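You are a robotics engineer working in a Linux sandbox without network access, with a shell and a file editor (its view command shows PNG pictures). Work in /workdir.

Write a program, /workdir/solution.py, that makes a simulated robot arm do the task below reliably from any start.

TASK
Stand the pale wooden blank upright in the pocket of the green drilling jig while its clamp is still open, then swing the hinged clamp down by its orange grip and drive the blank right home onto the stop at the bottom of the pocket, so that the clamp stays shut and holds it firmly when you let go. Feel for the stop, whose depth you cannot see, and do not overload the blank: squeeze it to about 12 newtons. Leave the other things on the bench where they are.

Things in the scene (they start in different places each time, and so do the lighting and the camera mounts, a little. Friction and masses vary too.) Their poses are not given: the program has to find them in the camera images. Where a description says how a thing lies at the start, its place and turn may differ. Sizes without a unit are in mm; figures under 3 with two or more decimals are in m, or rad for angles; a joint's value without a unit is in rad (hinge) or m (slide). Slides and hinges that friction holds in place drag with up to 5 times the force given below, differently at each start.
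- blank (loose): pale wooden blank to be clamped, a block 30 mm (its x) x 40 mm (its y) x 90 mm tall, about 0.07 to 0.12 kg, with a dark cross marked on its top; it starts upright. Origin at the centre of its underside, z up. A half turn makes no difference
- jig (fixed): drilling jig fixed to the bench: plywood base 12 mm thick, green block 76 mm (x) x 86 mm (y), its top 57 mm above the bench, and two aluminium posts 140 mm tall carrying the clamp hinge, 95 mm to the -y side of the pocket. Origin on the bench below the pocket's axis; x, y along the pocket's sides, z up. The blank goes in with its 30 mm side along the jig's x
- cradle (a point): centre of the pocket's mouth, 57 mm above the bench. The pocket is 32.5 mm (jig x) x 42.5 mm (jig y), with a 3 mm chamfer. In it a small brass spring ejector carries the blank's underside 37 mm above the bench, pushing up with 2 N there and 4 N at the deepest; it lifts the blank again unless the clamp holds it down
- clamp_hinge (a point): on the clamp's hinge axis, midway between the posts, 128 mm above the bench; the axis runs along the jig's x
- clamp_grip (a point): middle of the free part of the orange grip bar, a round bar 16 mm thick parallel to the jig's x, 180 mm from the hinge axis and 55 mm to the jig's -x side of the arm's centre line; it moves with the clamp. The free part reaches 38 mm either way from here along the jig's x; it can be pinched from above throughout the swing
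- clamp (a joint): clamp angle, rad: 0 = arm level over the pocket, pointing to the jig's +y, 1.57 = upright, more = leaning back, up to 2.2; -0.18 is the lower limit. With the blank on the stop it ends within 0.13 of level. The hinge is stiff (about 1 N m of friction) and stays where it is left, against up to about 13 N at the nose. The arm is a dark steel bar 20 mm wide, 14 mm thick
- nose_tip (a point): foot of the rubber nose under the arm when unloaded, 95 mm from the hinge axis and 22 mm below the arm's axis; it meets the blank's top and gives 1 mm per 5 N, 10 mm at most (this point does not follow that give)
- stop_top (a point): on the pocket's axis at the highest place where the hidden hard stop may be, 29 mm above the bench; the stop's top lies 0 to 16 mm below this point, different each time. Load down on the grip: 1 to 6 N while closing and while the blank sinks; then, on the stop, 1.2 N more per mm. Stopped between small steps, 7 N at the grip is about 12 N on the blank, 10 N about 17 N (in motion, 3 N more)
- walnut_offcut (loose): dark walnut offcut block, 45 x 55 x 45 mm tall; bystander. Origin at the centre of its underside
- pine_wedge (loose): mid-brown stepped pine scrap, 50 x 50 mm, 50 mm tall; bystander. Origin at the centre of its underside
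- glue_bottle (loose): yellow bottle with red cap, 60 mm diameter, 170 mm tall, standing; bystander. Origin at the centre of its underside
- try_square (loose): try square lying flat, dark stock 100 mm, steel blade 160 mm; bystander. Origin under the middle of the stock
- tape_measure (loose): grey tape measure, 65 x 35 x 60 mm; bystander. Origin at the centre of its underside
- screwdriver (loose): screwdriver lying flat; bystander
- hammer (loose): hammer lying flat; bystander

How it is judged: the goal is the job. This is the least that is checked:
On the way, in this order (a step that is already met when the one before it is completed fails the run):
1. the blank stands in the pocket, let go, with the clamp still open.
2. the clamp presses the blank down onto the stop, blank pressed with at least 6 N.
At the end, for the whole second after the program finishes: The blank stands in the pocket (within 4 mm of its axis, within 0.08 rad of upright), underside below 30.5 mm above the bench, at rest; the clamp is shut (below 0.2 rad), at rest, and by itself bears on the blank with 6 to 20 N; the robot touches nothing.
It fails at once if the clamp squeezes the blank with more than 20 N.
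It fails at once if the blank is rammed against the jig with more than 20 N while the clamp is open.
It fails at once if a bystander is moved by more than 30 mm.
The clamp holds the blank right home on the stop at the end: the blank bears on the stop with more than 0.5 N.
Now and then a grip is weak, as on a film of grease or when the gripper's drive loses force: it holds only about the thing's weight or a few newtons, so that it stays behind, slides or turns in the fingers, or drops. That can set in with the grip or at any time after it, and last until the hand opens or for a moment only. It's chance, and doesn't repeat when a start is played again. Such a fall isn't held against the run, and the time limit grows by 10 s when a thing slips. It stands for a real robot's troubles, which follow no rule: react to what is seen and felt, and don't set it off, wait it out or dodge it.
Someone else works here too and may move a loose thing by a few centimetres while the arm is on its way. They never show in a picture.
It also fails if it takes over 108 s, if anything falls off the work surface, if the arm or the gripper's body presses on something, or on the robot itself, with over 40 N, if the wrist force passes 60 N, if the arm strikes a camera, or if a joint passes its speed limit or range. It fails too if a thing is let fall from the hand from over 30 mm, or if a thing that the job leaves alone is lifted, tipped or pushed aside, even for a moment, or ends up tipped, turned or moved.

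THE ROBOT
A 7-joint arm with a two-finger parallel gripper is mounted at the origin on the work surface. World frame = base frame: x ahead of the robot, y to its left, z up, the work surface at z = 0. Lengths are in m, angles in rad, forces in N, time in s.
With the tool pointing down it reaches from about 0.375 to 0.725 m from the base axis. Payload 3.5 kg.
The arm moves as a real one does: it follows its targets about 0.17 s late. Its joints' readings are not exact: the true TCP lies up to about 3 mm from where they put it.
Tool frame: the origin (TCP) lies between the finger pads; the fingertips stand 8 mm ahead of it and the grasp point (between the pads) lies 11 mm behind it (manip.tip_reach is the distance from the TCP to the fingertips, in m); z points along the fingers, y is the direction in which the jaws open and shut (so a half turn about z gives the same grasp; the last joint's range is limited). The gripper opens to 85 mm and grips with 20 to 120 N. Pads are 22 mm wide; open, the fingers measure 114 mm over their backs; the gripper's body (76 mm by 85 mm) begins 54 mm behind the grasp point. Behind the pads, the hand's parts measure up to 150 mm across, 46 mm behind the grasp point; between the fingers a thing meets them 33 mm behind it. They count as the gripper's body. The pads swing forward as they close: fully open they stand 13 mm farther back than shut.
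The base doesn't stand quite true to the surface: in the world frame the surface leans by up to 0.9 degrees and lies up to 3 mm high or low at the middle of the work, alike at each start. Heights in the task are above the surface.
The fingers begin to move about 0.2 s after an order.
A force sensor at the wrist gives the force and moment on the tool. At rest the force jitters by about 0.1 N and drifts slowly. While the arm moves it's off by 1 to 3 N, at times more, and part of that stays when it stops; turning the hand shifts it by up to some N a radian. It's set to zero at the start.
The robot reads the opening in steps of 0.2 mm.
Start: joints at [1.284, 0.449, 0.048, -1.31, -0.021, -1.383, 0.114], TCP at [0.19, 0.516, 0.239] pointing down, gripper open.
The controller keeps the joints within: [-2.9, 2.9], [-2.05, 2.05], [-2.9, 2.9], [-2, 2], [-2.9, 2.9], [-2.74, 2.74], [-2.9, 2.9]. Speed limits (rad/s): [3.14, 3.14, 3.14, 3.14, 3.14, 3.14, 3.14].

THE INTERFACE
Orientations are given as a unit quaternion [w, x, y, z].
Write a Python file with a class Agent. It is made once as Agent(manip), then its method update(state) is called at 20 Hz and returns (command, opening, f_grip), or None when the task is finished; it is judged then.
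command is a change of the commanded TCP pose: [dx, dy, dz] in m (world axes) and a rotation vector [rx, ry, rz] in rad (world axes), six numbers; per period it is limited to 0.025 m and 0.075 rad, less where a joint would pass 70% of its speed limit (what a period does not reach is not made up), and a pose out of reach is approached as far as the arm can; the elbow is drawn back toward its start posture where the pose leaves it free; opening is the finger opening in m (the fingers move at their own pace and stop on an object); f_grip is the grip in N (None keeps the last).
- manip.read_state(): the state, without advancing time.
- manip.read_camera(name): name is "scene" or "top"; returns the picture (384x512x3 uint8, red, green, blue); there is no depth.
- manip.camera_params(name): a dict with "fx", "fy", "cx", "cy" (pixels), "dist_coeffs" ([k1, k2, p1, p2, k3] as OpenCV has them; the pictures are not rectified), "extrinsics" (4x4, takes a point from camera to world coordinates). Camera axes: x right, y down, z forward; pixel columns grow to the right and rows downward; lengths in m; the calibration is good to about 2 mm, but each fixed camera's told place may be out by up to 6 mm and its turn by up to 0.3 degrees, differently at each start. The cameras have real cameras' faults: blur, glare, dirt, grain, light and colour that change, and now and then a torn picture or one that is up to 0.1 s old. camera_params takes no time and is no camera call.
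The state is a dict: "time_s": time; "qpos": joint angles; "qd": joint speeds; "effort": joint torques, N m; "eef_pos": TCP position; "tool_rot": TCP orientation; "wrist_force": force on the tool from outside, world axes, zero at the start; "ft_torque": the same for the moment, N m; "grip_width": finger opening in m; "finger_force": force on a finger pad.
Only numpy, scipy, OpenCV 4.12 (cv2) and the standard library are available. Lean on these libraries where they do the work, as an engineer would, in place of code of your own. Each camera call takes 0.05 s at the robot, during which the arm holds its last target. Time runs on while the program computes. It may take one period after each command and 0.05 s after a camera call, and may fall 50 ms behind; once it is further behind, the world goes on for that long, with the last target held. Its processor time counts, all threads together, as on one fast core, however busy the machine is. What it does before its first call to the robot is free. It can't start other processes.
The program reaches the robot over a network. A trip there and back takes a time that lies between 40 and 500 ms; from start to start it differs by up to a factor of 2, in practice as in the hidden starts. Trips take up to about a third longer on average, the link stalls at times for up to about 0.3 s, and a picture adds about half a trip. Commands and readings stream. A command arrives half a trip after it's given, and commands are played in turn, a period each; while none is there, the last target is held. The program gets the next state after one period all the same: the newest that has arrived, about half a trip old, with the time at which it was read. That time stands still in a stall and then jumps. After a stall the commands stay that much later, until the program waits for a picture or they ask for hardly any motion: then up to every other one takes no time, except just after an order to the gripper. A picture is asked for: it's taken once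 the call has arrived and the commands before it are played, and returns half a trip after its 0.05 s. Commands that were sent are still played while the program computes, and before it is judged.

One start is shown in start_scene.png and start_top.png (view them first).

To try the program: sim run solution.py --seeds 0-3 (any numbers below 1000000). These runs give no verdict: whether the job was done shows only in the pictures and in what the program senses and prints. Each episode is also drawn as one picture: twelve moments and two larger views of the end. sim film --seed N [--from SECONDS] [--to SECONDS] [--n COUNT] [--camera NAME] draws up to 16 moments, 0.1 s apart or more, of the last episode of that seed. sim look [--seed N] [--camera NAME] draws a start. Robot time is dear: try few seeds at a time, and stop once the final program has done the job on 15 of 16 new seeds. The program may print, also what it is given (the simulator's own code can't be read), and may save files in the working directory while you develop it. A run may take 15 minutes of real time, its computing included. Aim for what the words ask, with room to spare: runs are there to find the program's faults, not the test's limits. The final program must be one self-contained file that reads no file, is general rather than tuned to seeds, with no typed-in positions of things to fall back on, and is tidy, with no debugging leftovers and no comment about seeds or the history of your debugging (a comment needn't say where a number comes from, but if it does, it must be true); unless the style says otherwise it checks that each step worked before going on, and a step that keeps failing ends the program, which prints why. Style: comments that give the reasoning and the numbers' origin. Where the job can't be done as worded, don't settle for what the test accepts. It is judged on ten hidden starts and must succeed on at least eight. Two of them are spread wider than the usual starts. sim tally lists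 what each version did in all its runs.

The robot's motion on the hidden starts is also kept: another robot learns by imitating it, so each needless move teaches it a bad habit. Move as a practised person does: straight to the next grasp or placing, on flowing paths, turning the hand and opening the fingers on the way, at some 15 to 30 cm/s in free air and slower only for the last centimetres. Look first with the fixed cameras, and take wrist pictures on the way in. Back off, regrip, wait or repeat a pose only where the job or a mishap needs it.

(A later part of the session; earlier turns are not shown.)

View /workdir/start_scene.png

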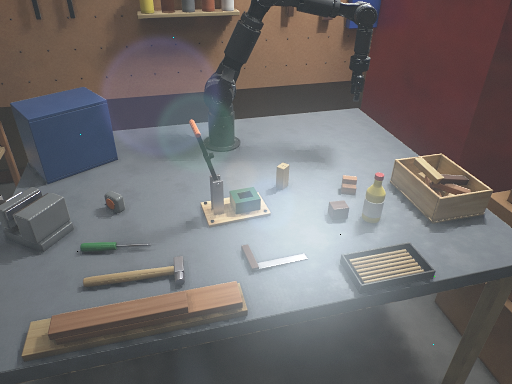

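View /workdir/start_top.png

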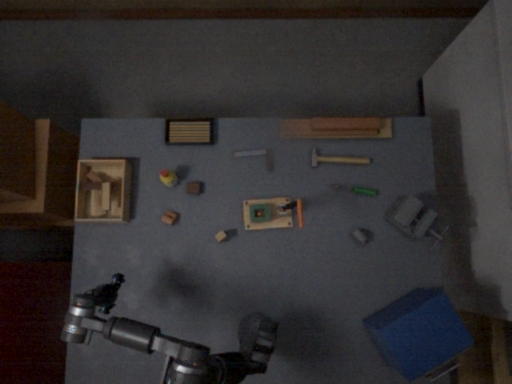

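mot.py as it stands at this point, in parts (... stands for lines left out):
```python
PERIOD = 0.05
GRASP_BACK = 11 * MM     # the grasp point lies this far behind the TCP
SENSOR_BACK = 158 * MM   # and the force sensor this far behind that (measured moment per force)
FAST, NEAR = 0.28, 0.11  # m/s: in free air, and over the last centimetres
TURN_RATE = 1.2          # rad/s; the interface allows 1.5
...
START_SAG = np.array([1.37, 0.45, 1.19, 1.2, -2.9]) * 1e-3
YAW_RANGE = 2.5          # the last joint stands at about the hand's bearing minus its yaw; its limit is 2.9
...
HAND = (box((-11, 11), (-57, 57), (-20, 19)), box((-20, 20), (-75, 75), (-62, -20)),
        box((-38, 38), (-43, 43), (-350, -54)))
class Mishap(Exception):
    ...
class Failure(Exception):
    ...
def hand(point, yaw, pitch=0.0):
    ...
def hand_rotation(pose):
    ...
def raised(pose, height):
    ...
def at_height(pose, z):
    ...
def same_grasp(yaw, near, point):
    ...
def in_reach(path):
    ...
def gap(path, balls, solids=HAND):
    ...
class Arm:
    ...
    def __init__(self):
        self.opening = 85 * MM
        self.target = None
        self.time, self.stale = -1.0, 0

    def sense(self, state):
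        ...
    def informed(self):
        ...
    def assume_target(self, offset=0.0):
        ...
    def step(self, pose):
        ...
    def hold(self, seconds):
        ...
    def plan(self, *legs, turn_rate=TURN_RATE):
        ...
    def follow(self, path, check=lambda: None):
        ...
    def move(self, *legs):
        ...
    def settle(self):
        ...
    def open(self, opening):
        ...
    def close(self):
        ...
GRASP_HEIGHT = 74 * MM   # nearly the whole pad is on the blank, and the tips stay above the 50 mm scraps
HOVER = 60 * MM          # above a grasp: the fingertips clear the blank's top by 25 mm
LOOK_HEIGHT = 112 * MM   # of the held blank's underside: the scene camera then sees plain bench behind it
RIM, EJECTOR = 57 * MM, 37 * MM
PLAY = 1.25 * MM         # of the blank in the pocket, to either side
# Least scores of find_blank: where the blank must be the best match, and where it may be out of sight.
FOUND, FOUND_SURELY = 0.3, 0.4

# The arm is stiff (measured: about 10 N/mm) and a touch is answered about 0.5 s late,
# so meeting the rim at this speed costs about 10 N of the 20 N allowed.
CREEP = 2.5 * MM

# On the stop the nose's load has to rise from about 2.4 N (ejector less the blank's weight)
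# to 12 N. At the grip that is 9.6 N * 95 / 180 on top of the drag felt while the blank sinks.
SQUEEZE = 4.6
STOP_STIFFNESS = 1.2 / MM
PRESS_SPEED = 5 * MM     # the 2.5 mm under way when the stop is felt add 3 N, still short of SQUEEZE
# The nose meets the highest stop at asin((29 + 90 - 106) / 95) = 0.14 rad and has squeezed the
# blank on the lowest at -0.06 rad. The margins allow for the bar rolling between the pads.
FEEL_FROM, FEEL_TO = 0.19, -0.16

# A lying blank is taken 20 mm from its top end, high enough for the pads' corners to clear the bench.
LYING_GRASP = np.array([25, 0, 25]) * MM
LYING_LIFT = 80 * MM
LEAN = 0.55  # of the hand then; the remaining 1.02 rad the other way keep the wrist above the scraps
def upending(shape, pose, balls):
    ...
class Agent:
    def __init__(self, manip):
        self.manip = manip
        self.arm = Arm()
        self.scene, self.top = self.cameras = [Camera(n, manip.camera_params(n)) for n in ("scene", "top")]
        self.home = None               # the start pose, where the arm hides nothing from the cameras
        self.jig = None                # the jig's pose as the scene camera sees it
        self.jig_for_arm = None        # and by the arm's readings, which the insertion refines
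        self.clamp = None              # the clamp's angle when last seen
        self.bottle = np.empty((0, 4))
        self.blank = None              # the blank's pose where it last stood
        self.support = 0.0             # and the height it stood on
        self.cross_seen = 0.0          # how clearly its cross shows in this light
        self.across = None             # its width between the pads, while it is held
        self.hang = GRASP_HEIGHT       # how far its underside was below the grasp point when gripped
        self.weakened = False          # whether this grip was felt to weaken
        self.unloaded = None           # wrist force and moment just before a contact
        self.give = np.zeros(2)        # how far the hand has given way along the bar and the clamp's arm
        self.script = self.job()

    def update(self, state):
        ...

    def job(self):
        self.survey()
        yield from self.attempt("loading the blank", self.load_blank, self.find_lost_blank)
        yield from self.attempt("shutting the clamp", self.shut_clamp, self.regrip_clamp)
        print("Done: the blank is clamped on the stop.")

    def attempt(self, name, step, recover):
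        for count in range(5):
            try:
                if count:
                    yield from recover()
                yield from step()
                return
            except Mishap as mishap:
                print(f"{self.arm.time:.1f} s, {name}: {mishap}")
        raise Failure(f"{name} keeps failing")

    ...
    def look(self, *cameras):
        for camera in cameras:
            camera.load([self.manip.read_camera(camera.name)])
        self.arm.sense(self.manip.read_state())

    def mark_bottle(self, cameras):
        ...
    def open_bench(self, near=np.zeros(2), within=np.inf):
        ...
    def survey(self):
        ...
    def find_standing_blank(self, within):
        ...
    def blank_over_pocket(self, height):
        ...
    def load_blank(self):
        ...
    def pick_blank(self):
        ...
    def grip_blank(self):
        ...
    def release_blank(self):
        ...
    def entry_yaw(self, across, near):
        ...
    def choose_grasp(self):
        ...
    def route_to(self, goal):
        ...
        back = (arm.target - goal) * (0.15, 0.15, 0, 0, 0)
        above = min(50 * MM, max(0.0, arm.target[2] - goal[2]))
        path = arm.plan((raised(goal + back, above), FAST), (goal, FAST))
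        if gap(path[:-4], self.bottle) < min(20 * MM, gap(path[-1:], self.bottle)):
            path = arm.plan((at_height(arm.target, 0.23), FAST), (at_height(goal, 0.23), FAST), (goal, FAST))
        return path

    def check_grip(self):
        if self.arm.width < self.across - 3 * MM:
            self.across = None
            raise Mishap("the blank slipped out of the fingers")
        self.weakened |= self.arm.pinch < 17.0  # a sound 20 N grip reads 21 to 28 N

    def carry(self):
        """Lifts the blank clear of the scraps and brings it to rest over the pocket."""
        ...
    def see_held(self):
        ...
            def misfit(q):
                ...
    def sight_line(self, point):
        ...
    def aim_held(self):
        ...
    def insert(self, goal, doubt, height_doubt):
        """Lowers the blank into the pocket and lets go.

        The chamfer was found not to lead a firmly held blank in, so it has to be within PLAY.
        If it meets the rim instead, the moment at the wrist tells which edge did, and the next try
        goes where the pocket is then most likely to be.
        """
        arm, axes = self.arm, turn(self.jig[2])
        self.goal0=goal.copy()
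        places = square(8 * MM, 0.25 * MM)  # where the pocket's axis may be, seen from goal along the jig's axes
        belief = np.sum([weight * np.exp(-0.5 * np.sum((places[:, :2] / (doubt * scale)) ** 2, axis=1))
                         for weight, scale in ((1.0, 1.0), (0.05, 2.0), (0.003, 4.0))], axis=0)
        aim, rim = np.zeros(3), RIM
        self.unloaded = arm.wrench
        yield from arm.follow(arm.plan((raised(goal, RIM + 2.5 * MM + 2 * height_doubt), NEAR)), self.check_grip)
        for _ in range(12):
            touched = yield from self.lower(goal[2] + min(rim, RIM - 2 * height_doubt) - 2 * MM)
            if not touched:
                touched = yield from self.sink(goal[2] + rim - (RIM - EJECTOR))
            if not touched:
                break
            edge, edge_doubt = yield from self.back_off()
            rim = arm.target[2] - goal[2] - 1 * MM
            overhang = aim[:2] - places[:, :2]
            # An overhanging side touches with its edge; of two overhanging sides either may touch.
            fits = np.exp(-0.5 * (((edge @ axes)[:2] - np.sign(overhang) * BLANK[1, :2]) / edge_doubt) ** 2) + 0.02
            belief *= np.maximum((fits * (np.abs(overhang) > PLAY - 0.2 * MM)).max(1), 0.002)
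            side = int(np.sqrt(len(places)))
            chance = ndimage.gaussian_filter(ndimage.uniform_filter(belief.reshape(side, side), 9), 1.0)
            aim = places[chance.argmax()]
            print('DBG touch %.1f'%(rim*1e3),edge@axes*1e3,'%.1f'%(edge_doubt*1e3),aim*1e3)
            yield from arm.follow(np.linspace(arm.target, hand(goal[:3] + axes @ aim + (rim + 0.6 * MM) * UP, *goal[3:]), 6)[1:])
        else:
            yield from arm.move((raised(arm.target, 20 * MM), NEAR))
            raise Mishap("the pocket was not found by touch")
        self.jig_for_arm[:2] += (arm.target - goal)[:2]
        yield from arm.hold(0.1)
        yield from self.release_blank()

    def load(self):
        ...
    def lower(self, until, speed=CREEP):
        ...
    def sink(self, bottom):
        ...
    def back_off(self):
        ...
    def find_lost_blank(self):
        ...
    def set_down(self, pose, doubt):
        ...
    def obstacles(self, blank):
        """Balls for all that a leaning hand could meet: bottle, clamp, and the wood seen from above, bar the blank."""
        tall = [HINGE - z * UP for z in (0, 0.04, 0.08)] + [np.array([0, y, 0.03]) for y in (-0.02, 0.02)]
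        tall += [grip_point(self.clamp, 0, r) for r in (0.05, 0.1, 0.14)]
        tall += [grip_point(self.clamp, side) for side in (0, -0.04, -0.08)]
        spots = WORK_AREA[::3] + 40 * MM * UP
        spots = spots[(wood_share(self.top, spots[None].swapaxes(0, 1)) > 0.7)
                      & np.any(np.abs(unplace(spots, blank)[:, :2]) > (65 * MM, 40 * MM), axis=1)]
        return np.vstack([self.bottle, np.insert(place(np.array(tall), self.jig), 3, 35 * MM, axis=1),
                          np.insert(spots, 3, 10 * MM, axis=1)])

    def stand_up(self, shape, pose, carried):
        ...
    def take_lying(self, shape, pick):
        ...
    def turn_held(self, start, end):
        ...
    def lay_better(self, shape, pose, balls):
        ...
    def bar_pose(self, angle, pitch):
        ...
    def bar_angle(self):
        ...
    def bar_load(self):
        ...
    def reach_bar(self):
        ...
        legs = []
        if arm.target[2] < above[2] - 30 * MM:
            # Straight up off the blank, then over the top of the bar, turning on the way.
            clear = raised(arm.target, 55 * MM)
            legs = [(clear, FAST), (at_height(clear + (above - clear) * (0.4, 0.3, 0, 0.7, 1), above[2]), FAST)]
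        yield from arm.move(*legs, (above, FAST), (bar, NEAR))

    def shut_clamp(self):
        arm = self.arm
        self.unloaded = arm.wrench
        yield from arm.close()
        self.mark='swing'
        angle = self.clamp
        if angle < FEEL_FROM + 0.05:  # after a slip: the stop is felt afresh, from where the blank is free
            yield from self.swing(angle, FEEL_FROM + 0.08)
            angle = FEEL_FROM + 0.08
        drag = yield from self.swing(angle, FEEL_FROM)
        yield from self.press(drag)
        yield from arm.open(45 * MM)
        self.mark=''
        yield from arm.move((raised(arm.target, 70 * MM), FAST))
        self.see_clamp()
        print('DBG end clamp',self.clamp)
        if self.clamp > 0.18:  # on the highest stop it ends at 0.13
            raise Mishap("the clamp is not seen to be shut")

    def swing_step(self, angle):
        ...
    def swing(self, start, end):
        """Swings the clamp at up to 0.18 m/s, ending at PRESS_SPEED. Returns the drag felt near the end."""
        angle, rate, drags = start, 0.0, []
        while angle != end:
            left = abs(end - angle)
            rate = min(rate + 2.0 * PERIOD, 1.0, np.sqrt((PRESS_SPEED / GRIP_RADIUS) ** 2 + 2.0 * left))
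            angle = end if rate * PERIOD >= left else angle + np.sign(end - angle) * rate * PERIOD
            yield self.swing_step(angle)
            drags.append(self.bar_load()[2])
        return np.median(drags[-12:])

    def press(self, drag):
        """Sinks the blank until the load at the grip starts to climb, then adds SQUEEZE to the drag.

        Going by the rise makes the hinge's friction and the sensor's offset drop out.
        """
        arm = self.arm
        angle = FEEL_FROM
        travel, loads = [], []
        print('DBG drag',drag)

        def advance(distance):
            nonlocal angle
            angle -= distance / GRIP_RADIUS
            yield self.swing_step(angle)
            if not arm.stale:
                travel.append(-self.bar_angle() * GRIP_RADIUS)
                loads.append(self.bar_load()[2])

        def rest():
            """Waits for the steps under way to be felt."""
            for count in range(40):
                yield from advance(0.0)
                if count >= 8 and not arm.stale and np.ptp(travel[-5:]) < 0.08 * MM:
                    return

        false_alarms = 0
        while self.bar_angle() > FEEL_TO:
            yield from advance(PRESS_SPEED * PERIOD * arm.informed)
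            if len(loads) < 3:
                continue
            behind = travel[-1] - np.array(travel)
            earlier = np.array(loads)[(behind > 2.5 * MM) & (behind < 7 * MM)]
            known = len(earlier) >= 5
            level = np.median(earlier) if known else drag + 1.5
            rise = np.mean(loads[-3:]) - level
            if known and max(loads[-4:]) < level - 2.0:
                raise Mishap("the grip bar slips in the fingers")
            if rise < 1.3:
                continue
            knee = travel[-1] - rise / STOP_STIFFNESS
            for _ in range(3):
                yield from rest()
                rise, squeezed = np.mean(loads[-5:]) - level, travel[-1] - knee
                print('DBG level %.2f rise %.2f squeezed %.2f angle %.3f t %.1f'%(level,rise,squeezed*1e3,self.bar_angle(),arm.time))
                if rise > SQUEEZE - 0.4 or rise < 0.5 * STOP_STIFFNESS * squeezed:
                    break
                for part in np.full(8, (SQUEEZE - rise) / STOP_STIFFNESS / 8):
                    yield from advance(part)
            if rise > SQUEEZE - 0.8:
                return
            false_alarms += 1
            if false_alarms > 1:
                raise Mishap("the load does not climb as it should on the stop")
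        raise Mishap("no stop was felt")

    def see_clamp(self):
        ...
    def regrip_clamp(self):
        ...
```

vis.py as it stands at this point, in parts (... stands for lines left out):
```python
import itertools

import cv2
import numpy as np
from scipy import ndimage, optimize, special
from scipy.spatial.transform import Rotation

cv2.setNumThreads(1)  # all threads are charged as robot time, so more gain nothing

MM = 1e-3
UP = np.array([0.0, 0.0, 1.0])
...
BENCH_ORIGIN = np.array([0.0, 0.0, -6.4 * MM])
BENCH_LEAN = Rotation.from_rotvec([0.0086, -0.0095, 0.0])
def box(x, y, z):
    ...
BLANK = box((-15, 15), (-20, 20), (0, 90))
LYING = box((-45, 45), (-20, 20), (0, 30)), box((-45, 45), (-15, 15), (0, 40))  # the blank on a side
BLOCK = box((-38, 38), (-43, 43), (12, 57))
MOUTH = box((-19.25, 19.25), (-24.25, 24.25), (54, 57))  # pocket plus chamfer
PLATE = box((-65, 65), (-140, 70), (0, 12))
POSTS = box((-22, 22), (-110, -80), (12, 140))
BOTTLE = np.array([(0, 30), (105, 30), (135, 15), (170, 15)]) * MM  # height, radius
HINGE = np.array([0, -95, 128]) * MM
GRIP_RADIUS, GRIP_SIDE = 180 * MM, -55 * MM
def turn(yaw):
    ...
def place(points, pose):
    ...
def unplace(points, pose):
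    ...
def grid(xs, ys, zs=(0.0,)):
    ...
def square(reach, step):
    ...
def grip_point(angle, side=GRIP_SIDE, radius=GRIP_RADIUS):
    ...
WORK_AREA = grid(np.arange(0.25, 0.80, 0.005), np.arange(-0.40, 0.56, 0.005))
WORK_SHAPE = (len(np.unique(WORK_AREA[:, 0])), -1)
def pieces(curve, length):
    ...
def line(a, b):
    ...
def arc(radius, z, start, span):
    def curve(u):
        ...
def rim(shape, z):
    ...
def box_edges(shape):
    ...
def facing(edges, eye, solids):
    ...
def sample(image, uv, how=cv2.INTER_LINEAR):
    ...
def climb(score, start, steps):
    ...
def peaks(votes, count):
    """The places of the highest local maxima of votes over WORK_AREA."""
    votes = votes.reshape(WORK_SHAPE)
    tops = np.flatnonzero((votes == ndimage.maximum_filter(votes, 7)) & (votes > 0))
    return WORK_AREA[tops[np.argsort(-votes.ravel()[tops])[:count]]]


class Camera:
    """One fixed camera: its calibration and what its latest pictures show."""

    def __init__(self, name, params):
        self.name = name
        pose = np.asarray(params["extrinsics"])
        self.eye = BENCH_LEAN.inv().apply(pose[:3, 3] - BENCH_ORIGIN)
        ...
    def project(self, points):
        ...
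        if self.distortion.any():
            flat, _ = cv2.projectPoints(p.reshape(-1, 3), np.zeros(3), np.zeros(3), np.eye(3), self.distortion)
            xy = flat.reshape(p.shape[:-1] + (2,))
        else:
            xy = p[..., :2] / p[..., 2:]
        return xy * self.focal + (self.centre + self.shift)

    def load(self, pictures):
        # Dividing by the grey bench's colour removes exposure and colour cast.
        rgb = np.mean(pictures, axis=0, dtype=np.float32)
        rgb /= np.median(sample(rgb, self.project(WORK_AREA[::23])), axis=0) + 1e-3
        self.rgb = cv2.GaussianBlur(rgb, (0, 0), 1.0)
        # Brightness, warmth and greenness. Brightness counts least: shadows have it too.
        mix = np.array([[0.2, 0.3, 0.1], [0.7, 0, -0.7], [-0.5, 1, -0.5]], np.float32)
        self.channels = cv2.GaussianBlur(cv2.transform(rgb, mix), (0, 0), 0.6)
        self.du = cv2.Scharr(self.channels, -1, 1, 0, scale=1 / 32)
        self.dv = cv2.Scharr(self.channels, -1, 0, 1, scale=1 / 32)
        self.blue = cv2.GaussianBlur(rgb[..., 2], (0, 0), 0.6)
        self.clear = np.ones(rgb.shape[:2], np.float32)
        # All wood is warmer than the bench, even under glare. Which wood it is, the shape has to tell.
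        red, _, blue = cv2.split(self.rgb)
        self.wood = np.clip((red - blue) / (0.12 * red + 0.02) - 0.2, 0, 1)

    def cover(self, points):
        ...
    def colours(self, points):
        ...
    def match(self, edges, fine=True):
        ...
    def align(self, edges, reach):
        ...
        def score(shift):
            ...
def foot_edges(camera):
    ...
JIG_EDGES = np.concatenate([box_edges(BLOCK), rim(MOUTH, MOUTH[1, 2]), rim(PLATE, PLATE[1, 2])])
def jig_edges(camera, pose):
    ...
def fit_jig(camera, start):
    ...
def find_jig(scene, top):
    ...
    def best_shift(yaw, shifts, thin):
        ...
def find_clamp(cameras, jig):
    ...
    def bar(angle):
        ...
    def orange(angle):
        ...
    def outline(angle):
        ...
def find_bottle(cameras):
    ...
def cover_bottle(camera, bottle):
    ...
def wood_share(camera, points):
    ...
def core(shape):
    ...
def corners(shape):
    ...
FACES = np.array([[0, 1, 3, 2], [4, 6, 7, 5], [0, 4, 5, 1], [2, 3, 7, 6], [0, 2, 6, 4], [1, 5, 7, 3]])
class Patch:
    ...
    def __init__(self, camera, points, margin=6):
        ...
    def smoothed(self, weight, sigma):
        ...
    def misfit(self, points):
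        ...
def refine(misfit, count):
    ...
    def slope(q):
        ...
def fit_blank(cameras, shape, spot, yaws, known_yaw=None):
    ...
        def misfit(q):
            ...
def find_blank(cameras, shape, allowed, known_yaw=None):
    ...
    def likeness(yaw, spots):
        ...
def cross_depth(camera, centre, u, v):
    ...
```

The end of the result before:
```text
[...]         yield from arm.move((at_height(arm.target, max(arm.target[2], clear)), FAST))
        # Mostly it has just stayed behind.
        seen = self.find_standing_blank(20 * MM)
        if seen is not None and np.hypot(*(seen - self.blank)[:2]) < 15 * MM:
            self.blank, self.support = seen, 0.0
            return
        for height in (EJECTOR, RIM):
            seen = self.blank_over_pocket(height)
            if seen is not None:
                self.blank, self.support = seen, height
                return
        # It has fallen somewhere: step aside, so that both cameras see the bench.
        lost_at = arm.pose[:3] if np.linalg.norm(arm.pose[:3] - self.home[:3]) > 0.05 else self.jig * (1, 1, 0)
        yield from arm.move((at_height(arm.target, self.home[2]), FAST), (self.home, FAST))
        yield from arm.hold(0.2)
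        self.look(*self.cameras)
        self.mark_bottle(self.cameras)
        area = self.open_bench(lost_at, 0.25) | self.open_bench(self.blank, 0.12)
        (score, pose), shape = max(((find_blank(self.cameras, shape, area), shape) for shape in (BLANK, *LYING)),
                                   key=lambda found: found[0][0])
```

```bash
cd /workdir; sed -n 296,340p mot.py; cat a6.py lg.py; ls -t logs | head -5; sim tally | tail -30
```

```text
    def find_standing_blank(self, within):
        """Looks for the upright blank near where it stood with the scene camera, which sees under the hand."""
        for _ in range(2):
            self.look(self.scene)
            self.mark_bottle([self.scene])
            clamp_arm = np.array([grip_point(self.clamp, side, radius) for side in (-0.01, 0.01) for radius in (0, 0.18)])
            for part in (corners(POSTS), np.vstack([clamp_arm + (0, y, 0) for y in (-0.01, 0.01)])):
                self.scene.cover(place(part, self.jig))
            score, pose = find_blank([self.scene], BLANK, self.open_bench(self.blank, within), self.blank[2])
            if score > FOUND:
                return pose
        return None

    def blank_over_pocket(self, height):
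        """The blank's pose if the last scene picture has it over the pocket with its underside at height, else None."""
        self.scene.cover(place(corners(BLOCK), self.jig))
        unexplained, pose = fit_blank([self.scene], BLANK + height * UP, self.jig, [self.jig[2]])
        upper_part = place(grid([0], [-10 * MM, 0, 10 * MM], [height + 60 * MM, height + 75 * MM]), pose)
        print('DBG over pocket',unexplained,(pose-self.jig)*1e3,wood_share(self.scene, upper_part))
        # A blank on the rim, 20 mm higher than one in the pocket, would seem over 20 mm further away.
        if unexplained < 0.85 and wood_share(self.scene, upper_part) > 0.3 and np.hypot(*(pose - self.jig)[:2]) < 9 * MM:
            return pose
        return None

    # -------------------------------------------------------------- blank into the pocket

    def load_blank(self):
        """Ends with the blank seen in the pocket and the open hand round the clamp's grip bar."""
        arm = self.arm
        if self.support != EJECTOR:
            yield from self.pick_blank()
            yield from self.carry()
            yield from self.insert(*self.aim_held())
        yield from self.reach_bar()
        for _ in range(2):
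            self.look(self.scene)
            if self.blank_over_pocket(EJECTOR) is not None:
                return
        above = raised(arm.target, 50 * MM)
        yield from arm.move((above, FAST), (hand((*self.jig[:2], above[2]), above[3]), FAST))
        raise Mishap("the blank is not standing in the pocket")

    def pick_blank(self):
        arm = self.arm
        grasp = self.choose_grasp()
from lg import *
S=[]
for k in sys.argv[1:]:
    d=load(k); L=[l for l in d['log'] if l['mark']=='swing']; v=d['vars']; jr=v['jig_for_arm']
    t=np.array([l['t'] for l in L]); P=np.array([unplace(l['pose'][:3],jr)-HINGE for l in L]); a=np.arctan2(P[:,2],P[:,1])
    F=np.array([(l['force']-v['unloaded'][:3])@turn(jr[2]) for l in L])
    fr=F[:,1]*np.cos(a)+F[:,2]*np.sin(a); ft=-F[:,1]*np.sin(a)+F[:,2]*np.cos(a)
    S.append((k+' side rad tan pinch/5 angle*10',t,np.c_[F[:,0],fr,ft,[l['st']['finger_force']/5 for l in L],np.minimum(a*10,12)]))
plot(S)
from vis import *
import pickle,sys,glob
np.set_printoptions(precision=2,suppress=True,linewidth=200)
def load(k): return pickle.load(open(sorted(glob.glob('logs/%s*'%k))[-1],'rb'))
def plot(series,name='/tmp/p.png',W=1500,H=260):
    out=[]
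    for title,x,ys in series:
        im=np.full((H,W,3),255,np.uint8); x=np.array(x); ys=np.array(ys).reshape(len(x),-1)
        lo,hi=ys.min(),ys.max()+1e-9
        X=lambda v:60+(v-x.min())/(x.max()-x.min())*(W-70); Y=lambda v:H-20-(v-lo)/(hi-lo)*(H-40)
        for a,b,f,n,hz in((lo,hi,Y,6,1),(x.min(),x.max(),X,20,0)):
            st=(b-a)/n; e=10**np.floor(np.log10(st)); st=e*min((1,2,5,10),key=lambda k:abs(k*e-st))
            for v in np.arange(np.ceil(a/st)*st,b,st):
                p=int(f(v)); cv2.line(im,*(((60,p),(W,p)) if hz else((p,0),(p,H-20))),(220,220,220)); cv2.putText(im,'%.4g'%round(v,6),(0,p) if hz else(p,H-5),0,.4,(0,0,0))
        for y,c in zip(ys.T,((0,0,255),(0,150,0),(255,0,0),(0,0,0),(200,0,200))): cv2.polylines(im,[np.c_[X(x),Y(y)].astype(np.int32)],False,c,1,cv2.LINE_AA)
        cv2.putText(im,title,(70,14),0,.5,(0,0,0)); out.append(im)
    cv2.imwrite(name,np.vstack(out))
12812_154201.pk
12808_152650.pk
12810_154279.pk
9475_154302.pk
8621_155702.pk
version 1, cap.py: 12 runs, on seeds 0-11; peak wrist force 0 N, highest fall 0 mm, largest shift of a thing to be left alone 0 mm
version 2, probe.py: 3 runs, on seeds 2-3,10; peak wrist force 38 N, highest fall 0 mm, largest shift of a thing to be left alone 0 mm
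version 3, dev.py: 2 runs, on seeds 1,5; peak wrist force 35 N, highest fall 0 mm, largest shift of a thing to be left alone 0 mm
version 4, dev.py: 6 runs, on seeds 1,3,5,7,9,11; peak wrist force 44 N, highest fall 0 mm, largest shift of a thing to be left alone 0 mm
version 5, dev.py: 4 runs, on seeds 2-3,7,11; peak wrist force 18 N, highest fall 0 mm, largest shift of a thing to be left alone 0 mm
version 6, dev.py: 4 runs, on seeds 0,5-6,9; peak wrist force 5 N, highest fall 67 mm, largest shift of a thing to be left alone 0 mm
version 7, dev.py: 4 runs, on seeds 0,4,6,10; peak wrist force 12 N, highest fall 72 mm, largest shift of a thing to be left alone 0 mm
version 8, dev.py: 8 runs, on seeds 100-107; peak wrist force 18 N, highest fall 1 mm, largest shift of a thing to be left alone 0 mm
version 9, dev.py: 8 runs, on seeds 8,100,102,105,108-111; peak wrist force 30 N, highest fall 79 mm, largest shift of a thing to be left alone 0 mm
version 10, dev.py: 5 runs, on seeds 8,102,110-112; peak wrist force 17 N, highest fall 0 mm, largest shift of a thing to be left alone 0 mm
version 11, dev.py: 3 runs, on seeds 1-3; peak wrist force 15 N, highest fall 0 mm, largest shift of a thing to be left alone 0 mm
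The program as it stands hasn't run.
```

```bash
cd /workdir; python a6.py 12812 12808 12810 9475
```

View /tmp/p.png

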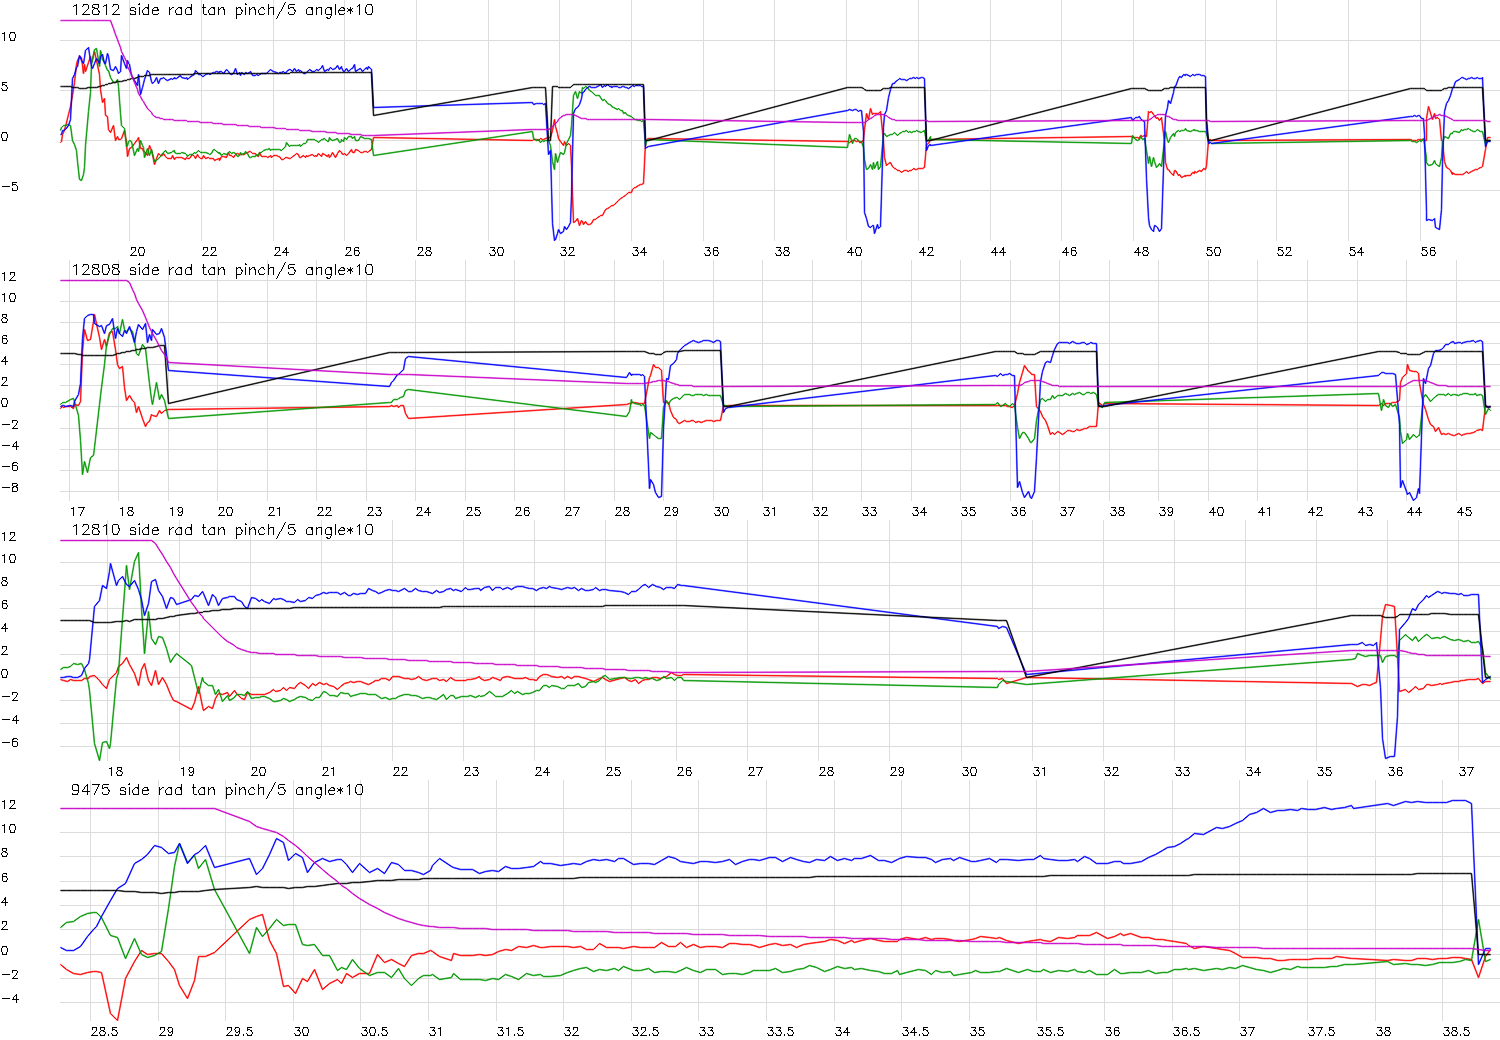

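```bash
cd /workdir; python - <<'E'
s=open('mot.py').read()
def rep(a,b):
    global s
    assert s.count(a)==1,a
    s=s.replace(a,b)
rep('''        """Swings the clamp at up to 0.18 m/s, ending at PRESS_SPEED. Returns the drag felt near the end."""
        angle, rate, drags = start, 0.0, []
        while angle != end:
''','''        """Swings the clamp at up to 0.18 m/s, ending at PRESS_SPEED. Returns the drag felt near the end.

        The readings come about 0.5 s late, so a short closing swing is waited out to 1.5 s for them to show it.
        """
        angle, rate, drags = start, 0.0, []
        while angle != end or (end < start and len(drags) * PERIOD < 1.5):
''')
rep("if self.clamp > 0.18:  # on the highest stop it ends at 0.13","if self.clamp > 0.16:  # on the highest stop it ends at 0.13, and the picture is good to 0.02")
open('mot.py','w').write(s)
s=open('slip.py').read()
rep("        return r\n","        elif s._n: s._done=True\n        return r\n")
open('slip.py','w').write(s)
E
cat vis.py mot.py wrap.py slip.py > dev.py; sim run dev.py --seeds 1,2,3 | grep -v "gaps\|drawn"
```

```text
seed 1: ran (33.47 s, 0.35 s of it while the program computed)
  peaks (forces smoothed over 0.04 s; joint_speed as a share of its limit): {'wrist_N': 12.79, 'joint_speed': 0.41}
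  printed:
    log 16030_152650
    DBG relook [ 0.493 -0.026  0.   ]
    DBG held 0.77 [-0.144 -1.939] 0.000 0.000 [ 0.367  0.323 -0.834] False 0.029744
    DBG share [-0.422 -0.478 -1.484 -0.004]
    DBG pitch -0.08
    DBG over pocket 0.2415944777792215 [ -0.351   0.186 -17.857] 1.0
    19.0 s, shutting the clamp: the grip bar is not between the pads
    DBG pitch 0.0
    DBG drag 6.24572066361636
    DBG level 6.64 rise 3.38 squeezed 2.82 angle 0.091 t 29.6
    DBG level 6.64 rise 4.47 squeezed 3.59 angle 0.086 t 30.6
    DBG end clamp 0.09599999999999984
    Done: the blank is clamped on the stop.
seed 2: ran (54.33 s, 0.43 s of it while the program computed)
  peaks (forces smoothed over 0.04 s; joint_speed as a share of its limit): {'wrist_N': 12.34, 'joint_speed': 0.35}; upsets: ['blank was moved 19 mm at 2.6 s']
  printed:
    log 16026_154279
    DBG relook [16.613 -9.067  0.   ]
    DBG held 0.66 [-1.269 -0.113] 0.000 0.000 [ 0.117  0.331 -0.356] False 0.02992
    DBG share [-0.929  0.11  -0.242 -0.017]
    DBG pitch 0.0
    DBG over pocket 0.35029297503496915 [  1.212  -0.515 -45.012] 1.0
    DBG drag 6.178179819155153
    25.7 s, shutting the clamp: the grip bar is not between the pads
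    DBG pitch 0.0
    DBG drag 4.613502197366652
    DBG level 4.84 rise 1.52 squeezed 3.09 angle 0.188 t 33.7
    DBG level 5.10 rise 1.33 squeezed 1.55 angle 0.186 t 34.6
    DBG level 5.10 rise 1.20 squeezed 4.05 angle 0.172 t 35.6
    35.6 s, shutting the clamp: the load does not climb as it should on the stop
    DBG pitch 0.0
    DBG drag 5.848657454607378
    DBG level 7.61 rise 4.12 squeezed 2.91 angle -0.016 t 50.7
    DBG level 7.61 rise 4.44 squeezed 3.16 angle -0.018 t 51.5
    DBG end clamp -0.0600000000000001
    Done: the blank is clamped on the stop.
seed 3: ran (44.39 s, 0.94 s of it while the program computed)
  peaks (forces smoothed over 0.04 s; joint_speed as a share of its limit): {'wrist_N': 15.36, 'joint_speed': 0.48}; upsets: ['blank was moved 25 mm at 2.4 s']
  printed:
    log 16027_154201
    DBG relook [-12.5    21.272   0.   ]
    DBG held 0.76 [-1.255 -0.908] 0.000 0.000 [ 0.083  0.193 -2.47 ] False 0.029744
    DBG share [-0.989 -0.212 -0.687 -0.017]
    DBG pitch 0.0
    DBG over pocket 0.42299781847440227 [-0.691  0.008 42.561] 1.0
    DBG drag 6.559077177111016
    27.3 s, shutting the clamp: the grip bar is not between the pads
    DBG pitch 0.0
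    DBG drag 5.976481080602518
    DBG level 6.92 rise 3.69 squeezed 3.16 angle 0.042 t 40.4
    DBG level 6.92 rise 4.84 squeezed 3.74 angle 0.039 t 41.4
    DBG end clamp 0.04399999999999985
    Done: the blank is clamped on the stop.
3 run
```

```bash
cd /workdir; python a6.py 16026 16027 16030
```

View /tmp/p.png

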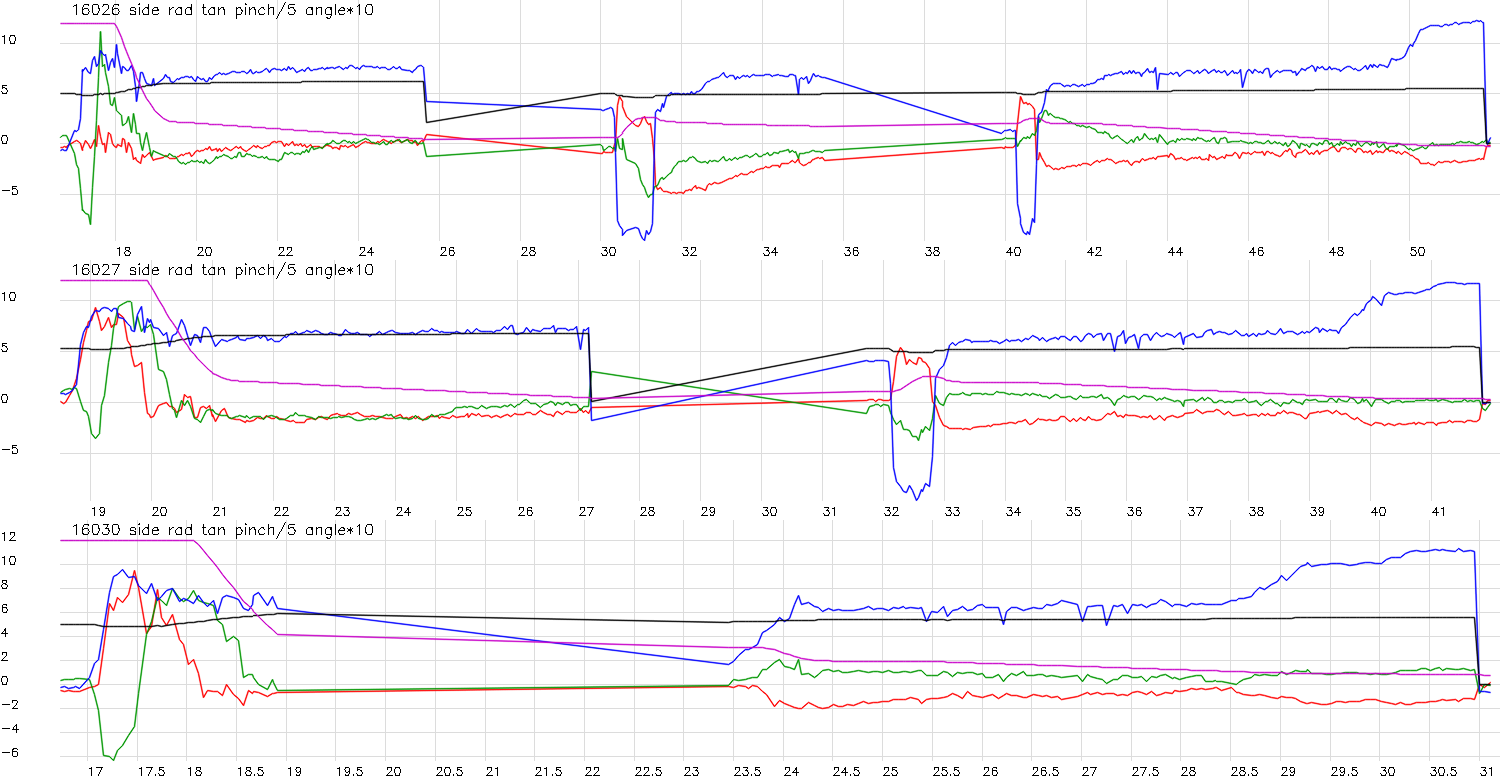

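```bash
cd /workdir; python - <<'E'
s=open('mot.py').read()
def rep(a,b):
    global s
    assert s.count(a)==1,a
    s=s.replace(a,b)
rep('''            false_alarms += 1
            if false_alarms > 1:
                raise Mishap("the load does not climb as it should on the stop")
''','''            # One small step that stays level is the nose meeting the sprung blank; it becomes part of the drag.
            if stepped or rise > 2.0:
                raise Mishap("the load does not climb as it should on the stop")
            stepped, drag = True, level + rise - 1.5
            loads[:] = [level + rise] * len(loads)
''')
rep("        false_alarms = 0\n","        stepped = False\n")
rep("            level = np.median(earlier) if known else drag + 1.5\n","            level = np.median(earlier) if known else drag + EJECTOR_LOAD\n")
rep("level + rise - 1.5\n","level + rise - EJECTOR_LOAD\n")
rep('''# On the stop the nose's load has to rise from about 2.4 N (ejector less the blank's weight)
# to 12 N. At the grip that is 9.6 N * 95 / 180 on top of the drag felt while the blank sinks.
SQUEEZE = 4.6
STOP_STIFFNESS = 1.2 / MM
PRESS_SPEED = 5 * MM     # the 2.5 mm under way when the stop is felt add 3 N, still short of SQUEEZE
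''','''# As the blank meets the stop the nose already bears 2 to 3 N (ejector less the blank's weight), so some 9 N
# are missing from 12 N. At the grip that is about 9 N * 95 / 180 on top of the drag felt while the blank sinks.
SQUEEZE = 4.6
EJECTOR_LOAD = 1.5       # those 2 to 3 N, as felt at the grip
STOP_STIFFNESS = 1.2 / MM
PRESS_SPEED = 5 * MM     # the stop is felt at 1.3 N; the 2.5 mm then under way add 3 N, still short of SQUEEZE
''')
rep("        self.goal0=goal.copy()\n","")
rep("self.scene, self.top = self.cameras = [","self.scene, self.top = self.cameras = [")
open('mot.py','w').write(s)
s=open('vis.py').read()
rep("ndimage, optimize, special","ndimage, optimize")
assert 'special.' not in s
rep("import itertools\n",'''"""Stands a wooden blank in a drilling jig and shuts the jig's clamp on it.

1. Both fixed cameras find the jig, its clamp, the blank and the tall bottle before the arm moves.
2. The blank is picked after a last look from just above it, and carried over the pocket.
3. One picture of the held blank and the jig together aims the insertion; touch corrects a miss.
4. The hand swings the clamp by its bar, feels for the stop by the climb of the load, and adds the squeeze.

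Each step is checked by the fingers, the wrist sensor or a picture. After a mishap the blank or the bar
is found again and the step is repeated; if it keeps failing, the program says why and ends.
"""
import itertools
''')
open('vis.py','w').write(s)
E
cat > build.sh <<'E'
cat vis.py mot.py | grep -v "print('DBG\|self.mark='" > solution.py
E
sh build.sh; python -m pyflakes solution.py 2>&1 | head; awk 'length>120{print FILENAME": "FNR": "length}' solution.py; grep -n "DBG\|mark\b\|seed" solution.py; wc solution.py
cat vis.py mot.py wrap.py slip.py > dev.py; sim run dev.py --seeds 2 | grep -v "gaps\|drawn";  cat vis.py mot.py wrap.py drop.py > dev.py; sim run dev.py --seeds 4,6 | grep -v "gaps\|drawn"
```

```text
solution.py: 771: 122
solution.py: 785: 121
solution.py: 995: 129
 1339  8861 66542 solution.py
seed 2: ran (45.63 s, 0.82 s of it while the program computed)
  peaks (forces smoothed over 0.04 s; joint_speed as a share of its limit): {'wrist_N': 12.63, 'joint_speed': 0.35}; upsets: ['blank was moved 19 mm at 2.9 s']
  printed:
    log 18612_154279
    DBG relook [16.624 -9.072  0.   ]
    DBG held 0.66 [-2.225 -0.232] 0.000 0.000 [ 0.213  0.289 -1.227] False 0.029744
    DBG share [-1.625  0.186 -0.451 -0.03 ]
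    DBG pitch 0.0
    DBG over pocket 0.3482600487817462 [  1.303  -0.321 -51.002] 1.0
    DBG drag 6.028342827539662
    25.9 s, shutting the clamp: the grip bar is not between the pads
    DBG pitch 0.0
    DBG drag 6.102864349563088
    DBG level 7.36 rise 3.88 squeezed 2.77 angle -0.032 t 41.8
    DBG level 7.36 rise 4.62 squeezed 3.08 angle -0.033 t 42.6
    DBG end clamp -0.0600000000000001
    Done: the blank is clamped on the stop.
1 run
seed 4: ran (32.02 s, 2.31 s of it while the program computed)
  peaks (forces smoothed over 0.04 s; joint_speed as a share of its limit): {'wrist_N': 3.64, 'joint_speed': 0.35}
  printed:
    log 19394_153958
    DBG relook [0.049 0.182 0.   ]
    forced drop 6.8833
    7.5 s, loading the blank: the blank slipped out of the fingers
    DBG over pocket 1.006569507295113 [16.331 -6.16  86.209] 0.25
    DBG over pocket 0.5977888062691233 [   0.444   -0.18  -116.063] 0.0
    DBG lost 0.789524200482625 [0.623 0.107 0.416] [0.015 0.02  0.09 ]
    DBG relook [-0.504  0.313  0.   ]
    DBG held 0.56 [-3.469 -2.327] 0.000 0.000 [-0.021 -0.012  0.706] False 0.029744
    DBG share [-2.243 -0.145 -2.252 -0.04 ]
    DBG pitch 0.0
    DBG over pocket 0.20134090441897512 [-0.701  0.173 -7.897] 1.0
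    Done: the blank is clamped on the stop.
seed 6: ran (30.87 s, 2.88 s of it while the program computed)
  peaks (forces smoothed over 0.04 s; joint_speed as a share of its limit): {'wrist_N': 4.53, 'joint_speed': 0.51}
  printed:
    log 19395_152509
    DBG relook [0.06  0.051 0.   ]
    forced drop 5.7167
    6.2 s, loading the blank: the blank slipped out of the fingers
    DBG over pocket 1.0622324737297526 [ 7.555 -1.012  0.576] 0.0
    DBG over pocket 1.0369309854999293 [12.303 -0.297 -0.502] 0.0
    DBG lost 0.852118731086156 [0.479 0.146 0.547] [0.015 0.02  0.09 ]
    DBG relook [ 0.759 -0.563  0.   ]
    DBG held 0.67 [-1.89  -2.603] 0.000 0.000 [-0.061 -0.077  2.386] False 0.029744
    DBG share [-1.34  -0.462 -2.116 -0.026]
    DBG pitch 0.0
    DBG over pocket 0.34753339527896665 [ -0.874   0.155 -10.272] 0.9823718
    Done: the blank is clamped on the stop.
2 run
```

```bash
cd /workdir; python - <<'E'
s=open('mot.py').read()
def rep(a,b):
    global s
    assert s.count(a)==1,a
    s=s.replace(a,b)
rep('''            clamp_arm = np.array([grip_point(self.clamp, side, radius) for side in (-0.01, 0.01) for radius in (0, 0.18)])
''','''            clamp_arm = np.array([grip_point(self.clamp, side, r) for side in (-0.01, 0.01) for r in (0, GRIP_RADIUS)])
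''')
rep('''        if unexplained < 0.85 and wood_share(self.scene, upper_part) > 0.3 and np.hypot(*(pose - self.jig)[:2]) < 9 * MM:
''','''        centred = np.hypot(*(pose - self.jig)[:2]) < 9 * MM
        if centred and unexplained < 0.85 and wood_share(self.scene, upper_part) > 0.3:
''')
rep('''            yield from arm.follow(np.linspace(arm.target, hand(goal[:3] + axes @ aim + (rim + 0.6 * MM) * UP, *goal[3:]), 6)[1:])
''','''            retry = hand(goal[:3] + axes @ aim + (rim + 0.6 * MM) * UP, *goal[3:])
            yield from arm.follow(np.linspace(arm.target, retry, 6)[1:])
''')
rep("wood_share(self.top, spots[None].swapaxes(0, 1))","wood_share(self.top, spots[:, None])")
rep('''        self.opening = 85 * MM
        self.target = None
''','''        self.opening = 85 * MM
        self.target = self.target_rotation = None
''')
rep("    def shut_clamp(self):\n","    def shut_clamp(self):\n        \"\"\"From round the bar: swings the clamp down, squeezes, lets go and sees that it stays shut.\"\"\"\n")
rep("    def pick_blank(self):\n","    def pick_blank(self):\n        \"\"\"Goes to the standing blank and grips it near its top.\"\"\"\n")
rep("    def check_grip(self):\n","    def check_grip(self):\n        \"\"\"Raises if the fingers have closed past the blank, and notes a weakened grip.\"\"\"\n")
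rep("    def attempt(self, name, step, recover):\n","    def attempt(self, name, step, recover):\n        \"\"\"Runs step; after a mishap it runs recover and then step again, five tries in all.\"\"\"\n")
open('mot.py','w').write(s)
s=open('vis.py').read()
rep('''    def load(self, pictures):
        # Dividing by the grey bench's colour removes exposure and colour cast.
        rgb = np.mean(pictures, axis=0, dtype=np.float32)
''','''    def load(self, picture):
        # Dividing by the grey bench's colour removes exposure and colour cast.
        rgb = picture.astype(np.float32)
''')
rep("what its latest pictures show","what its latest picture shows")
open('vis.py','w').write(s)
s=open('mot.py').read()
rep("camera.load([self.manip.read_camera(camera.name)])","camera.load(self.manip.read_camera(camera.name))")
open('mot.py','w').write(s)
E
sh build.sh; awk 'length>120{print FILENAME": "FNR": "length}' solution.py; python -c "
import ast,re;s=open('solution.py').read();t=ast.parse(s)
for n in ast.walk(t):
    if isinstance(n,(ast.FunctionDef,ast.ClassDef)) and len(re.findall(r'\b'+n.name+r'\b',s))<2: print('unused',n.name)
for n in t.body:
    if isinstance(n,ast.Assign):
        for x in ast.walk(n.targets[0]):
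            if isinstance(x,ast.Name) and len(re.findall(r'\b'+x.id+r'\b',s))<2: print('unused',x.id)
"; sim run solution.py --seeds 200-203
```

```text
unused Agent
unused update
seed 200: ran (28.0 s, 0.91 s of it while the program computed)
  peaks (forces smoothed over 0.04 s; joint_speed as a share of its limit): {'wrist_N': 13.67, 'joint_speed': 0.21}
  printed:
    Done: the blank is clamped on the stop.
seed 201: ran (34.61 s, 0.88 s of it while the program computed)
  peaks (forces smoothed over 0.04 s; joint_speed as a share of its limit): {'wrist_N': 13.71, 'joint_speed': 0.44}
  printed:
    Done: the blank is clamped on the stop.
seed 202: ran (31.41 s, 0.8 s of it while the program computed)
  peaks (forces smoothed over 0.04 s; joint_speed as a share of its limit): {'wrist_N': 14.27, 'joint_speed': 0.35}
  printed:
    Done: the blank is clamped on the stop.
seed 203: ran (32.22 s, 1.07 s of it while the program computed)
  peaks (forces smoothed over 0.04 s; joint_speed as a share of its limit): {'wrist_N': 14.68, 'joint_speed': 0.34}; upsets: ['blank was moved 23 mm at 2.7 s']
  printed:
    Done: the blank is clamped on the stop.
seed 200 drawn, picture: /workdir/pics/film_69_200.png
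seed 201 drawn, picture: /workdir/pics/film_69_201.png
seed 202 drawn, picture: /workdir/pics/film_69_202.png
seed 203 drawn, picture: /workdir/pics/film_69_203.png
4 run
```

View /workdir/pics/film_69_200.png

```bash
cd /workdir; sim run solution.py --seeds 204-209
```

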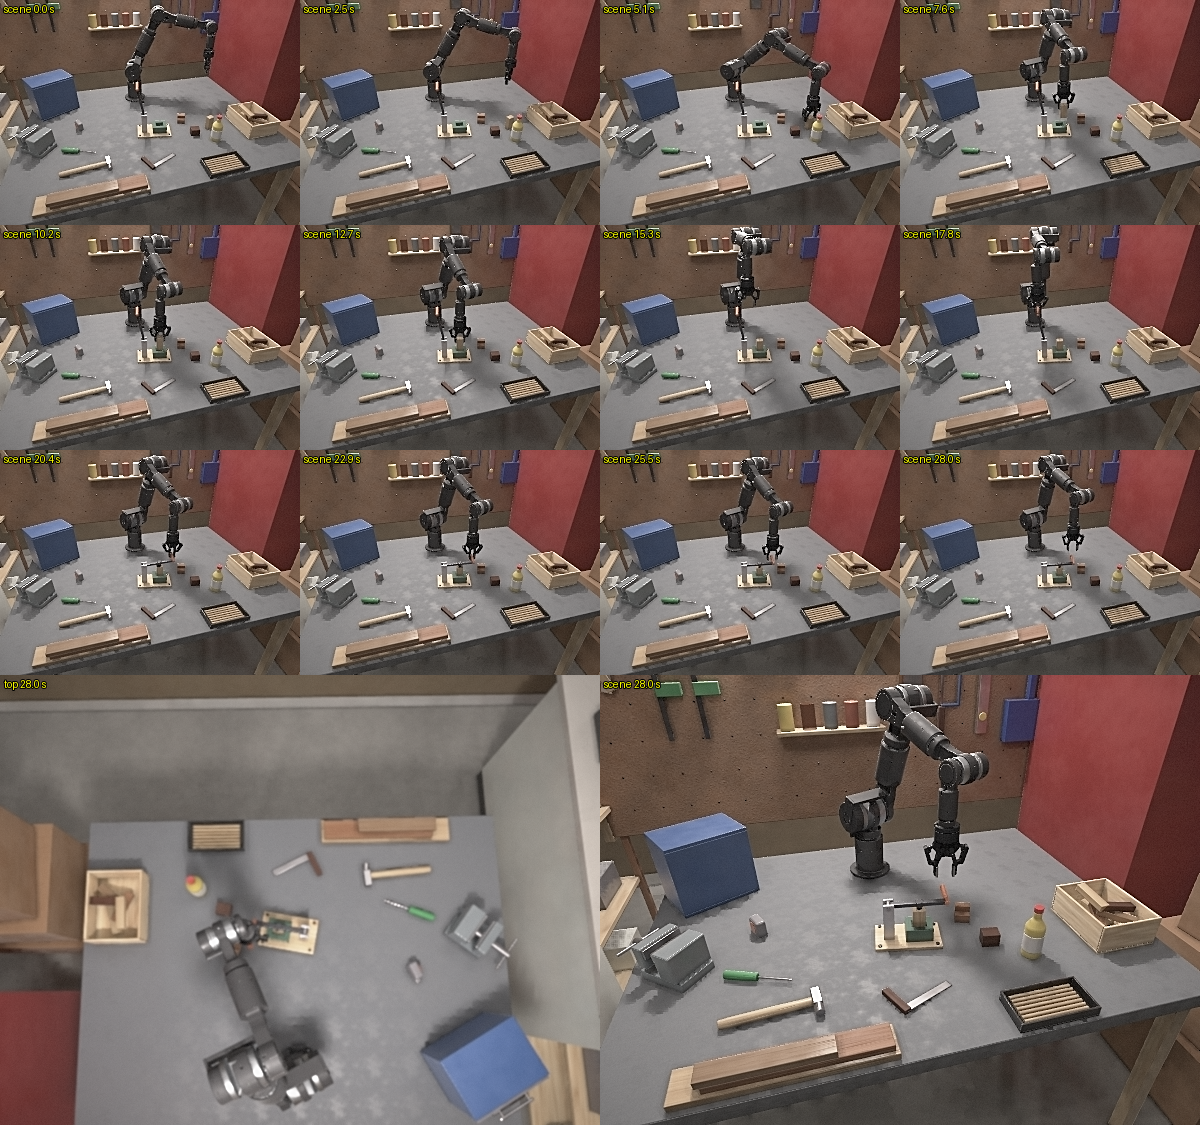

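```text
seed 204: ran (38.9 s, 0.79 s of it while the program computed)
  peaks (forces smoothed over 0.04 s; joint_speed as a share of its limit): {'wrist_N': 14.82, 'joint_speed': 0.39}
  printed:
    Done: the blank is clamped on the stop.
seed 205: ran (34.44 s, 1.02 s of it while the program computed)
  peaks (forces smoothed over 0.04 s; joint_speed as a share of its limit): {'wrist_N': 14.93, 'joint_speed': 0.34}; upsets: ['blank was moved 21 mm at 3.7 s']
  printed:
    Done: the blank is clamped on the stop.
seed 206: ran (30.22 s, 0.8 s of it while the program computed)
  peaks (forces smoothed over 0.04 s; joint_speed as a share of its limit): {'wrist_N': 20.0, 'joint_speed': 0.34}; upsets: ['blank was moved 22 mm at 2.6 s']
  printed:
    Done: the blank is clamped on the stop.
seed 207: ran (30.86 s, 0.91 s of it while the program computed)
  peaks (forces smoothed over 0.04 s; joint_speed as a share of its limit): {'wrist_N': 13.37, 'joint_speed': 0.48}; upsets: ['blank was moved 16 mm at 2.5 s']
  printed:
    Done: the blank is clamped on the stop.
seed 208: ran (33.08 s, 1.27 s of it while the program computed)
  peaks (forces smoothed over 0.04 s; joint_speed as a share of its limit): {'wrist_N': 13.01, 'joint_speed': 0.49}
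  printed:
    Done: the blank is clamped on the stop.
seed 209: ran (93.78 s, 0.98 s of it while the program computed)
  peaks (forces smoothed over 0.04 s; joint_speed as a share of its limit): {'wrist_N': 13.72, 'joint_speed': 0.35}
  printed:
    53.9 s, loading the blank: the pocket was not found by touch
    Done: the blank is clamped on the stop.
seed 204 drawn, picture: /workdir/pics/film_75_204.png
seed 205 drawn, picture: /workdir/pics/film_75_205.png
seed 206 drawn, picture: /workdir/pics/film_75_206.png
seed 207 drawn, picture: /workdir/pics/film_75_207.png
seed 208 drawn, picture: /workdir/pics/film_75_208.png
seed 209 drawn, picture: /workdir/pics/film_75_209.png
6 run
```

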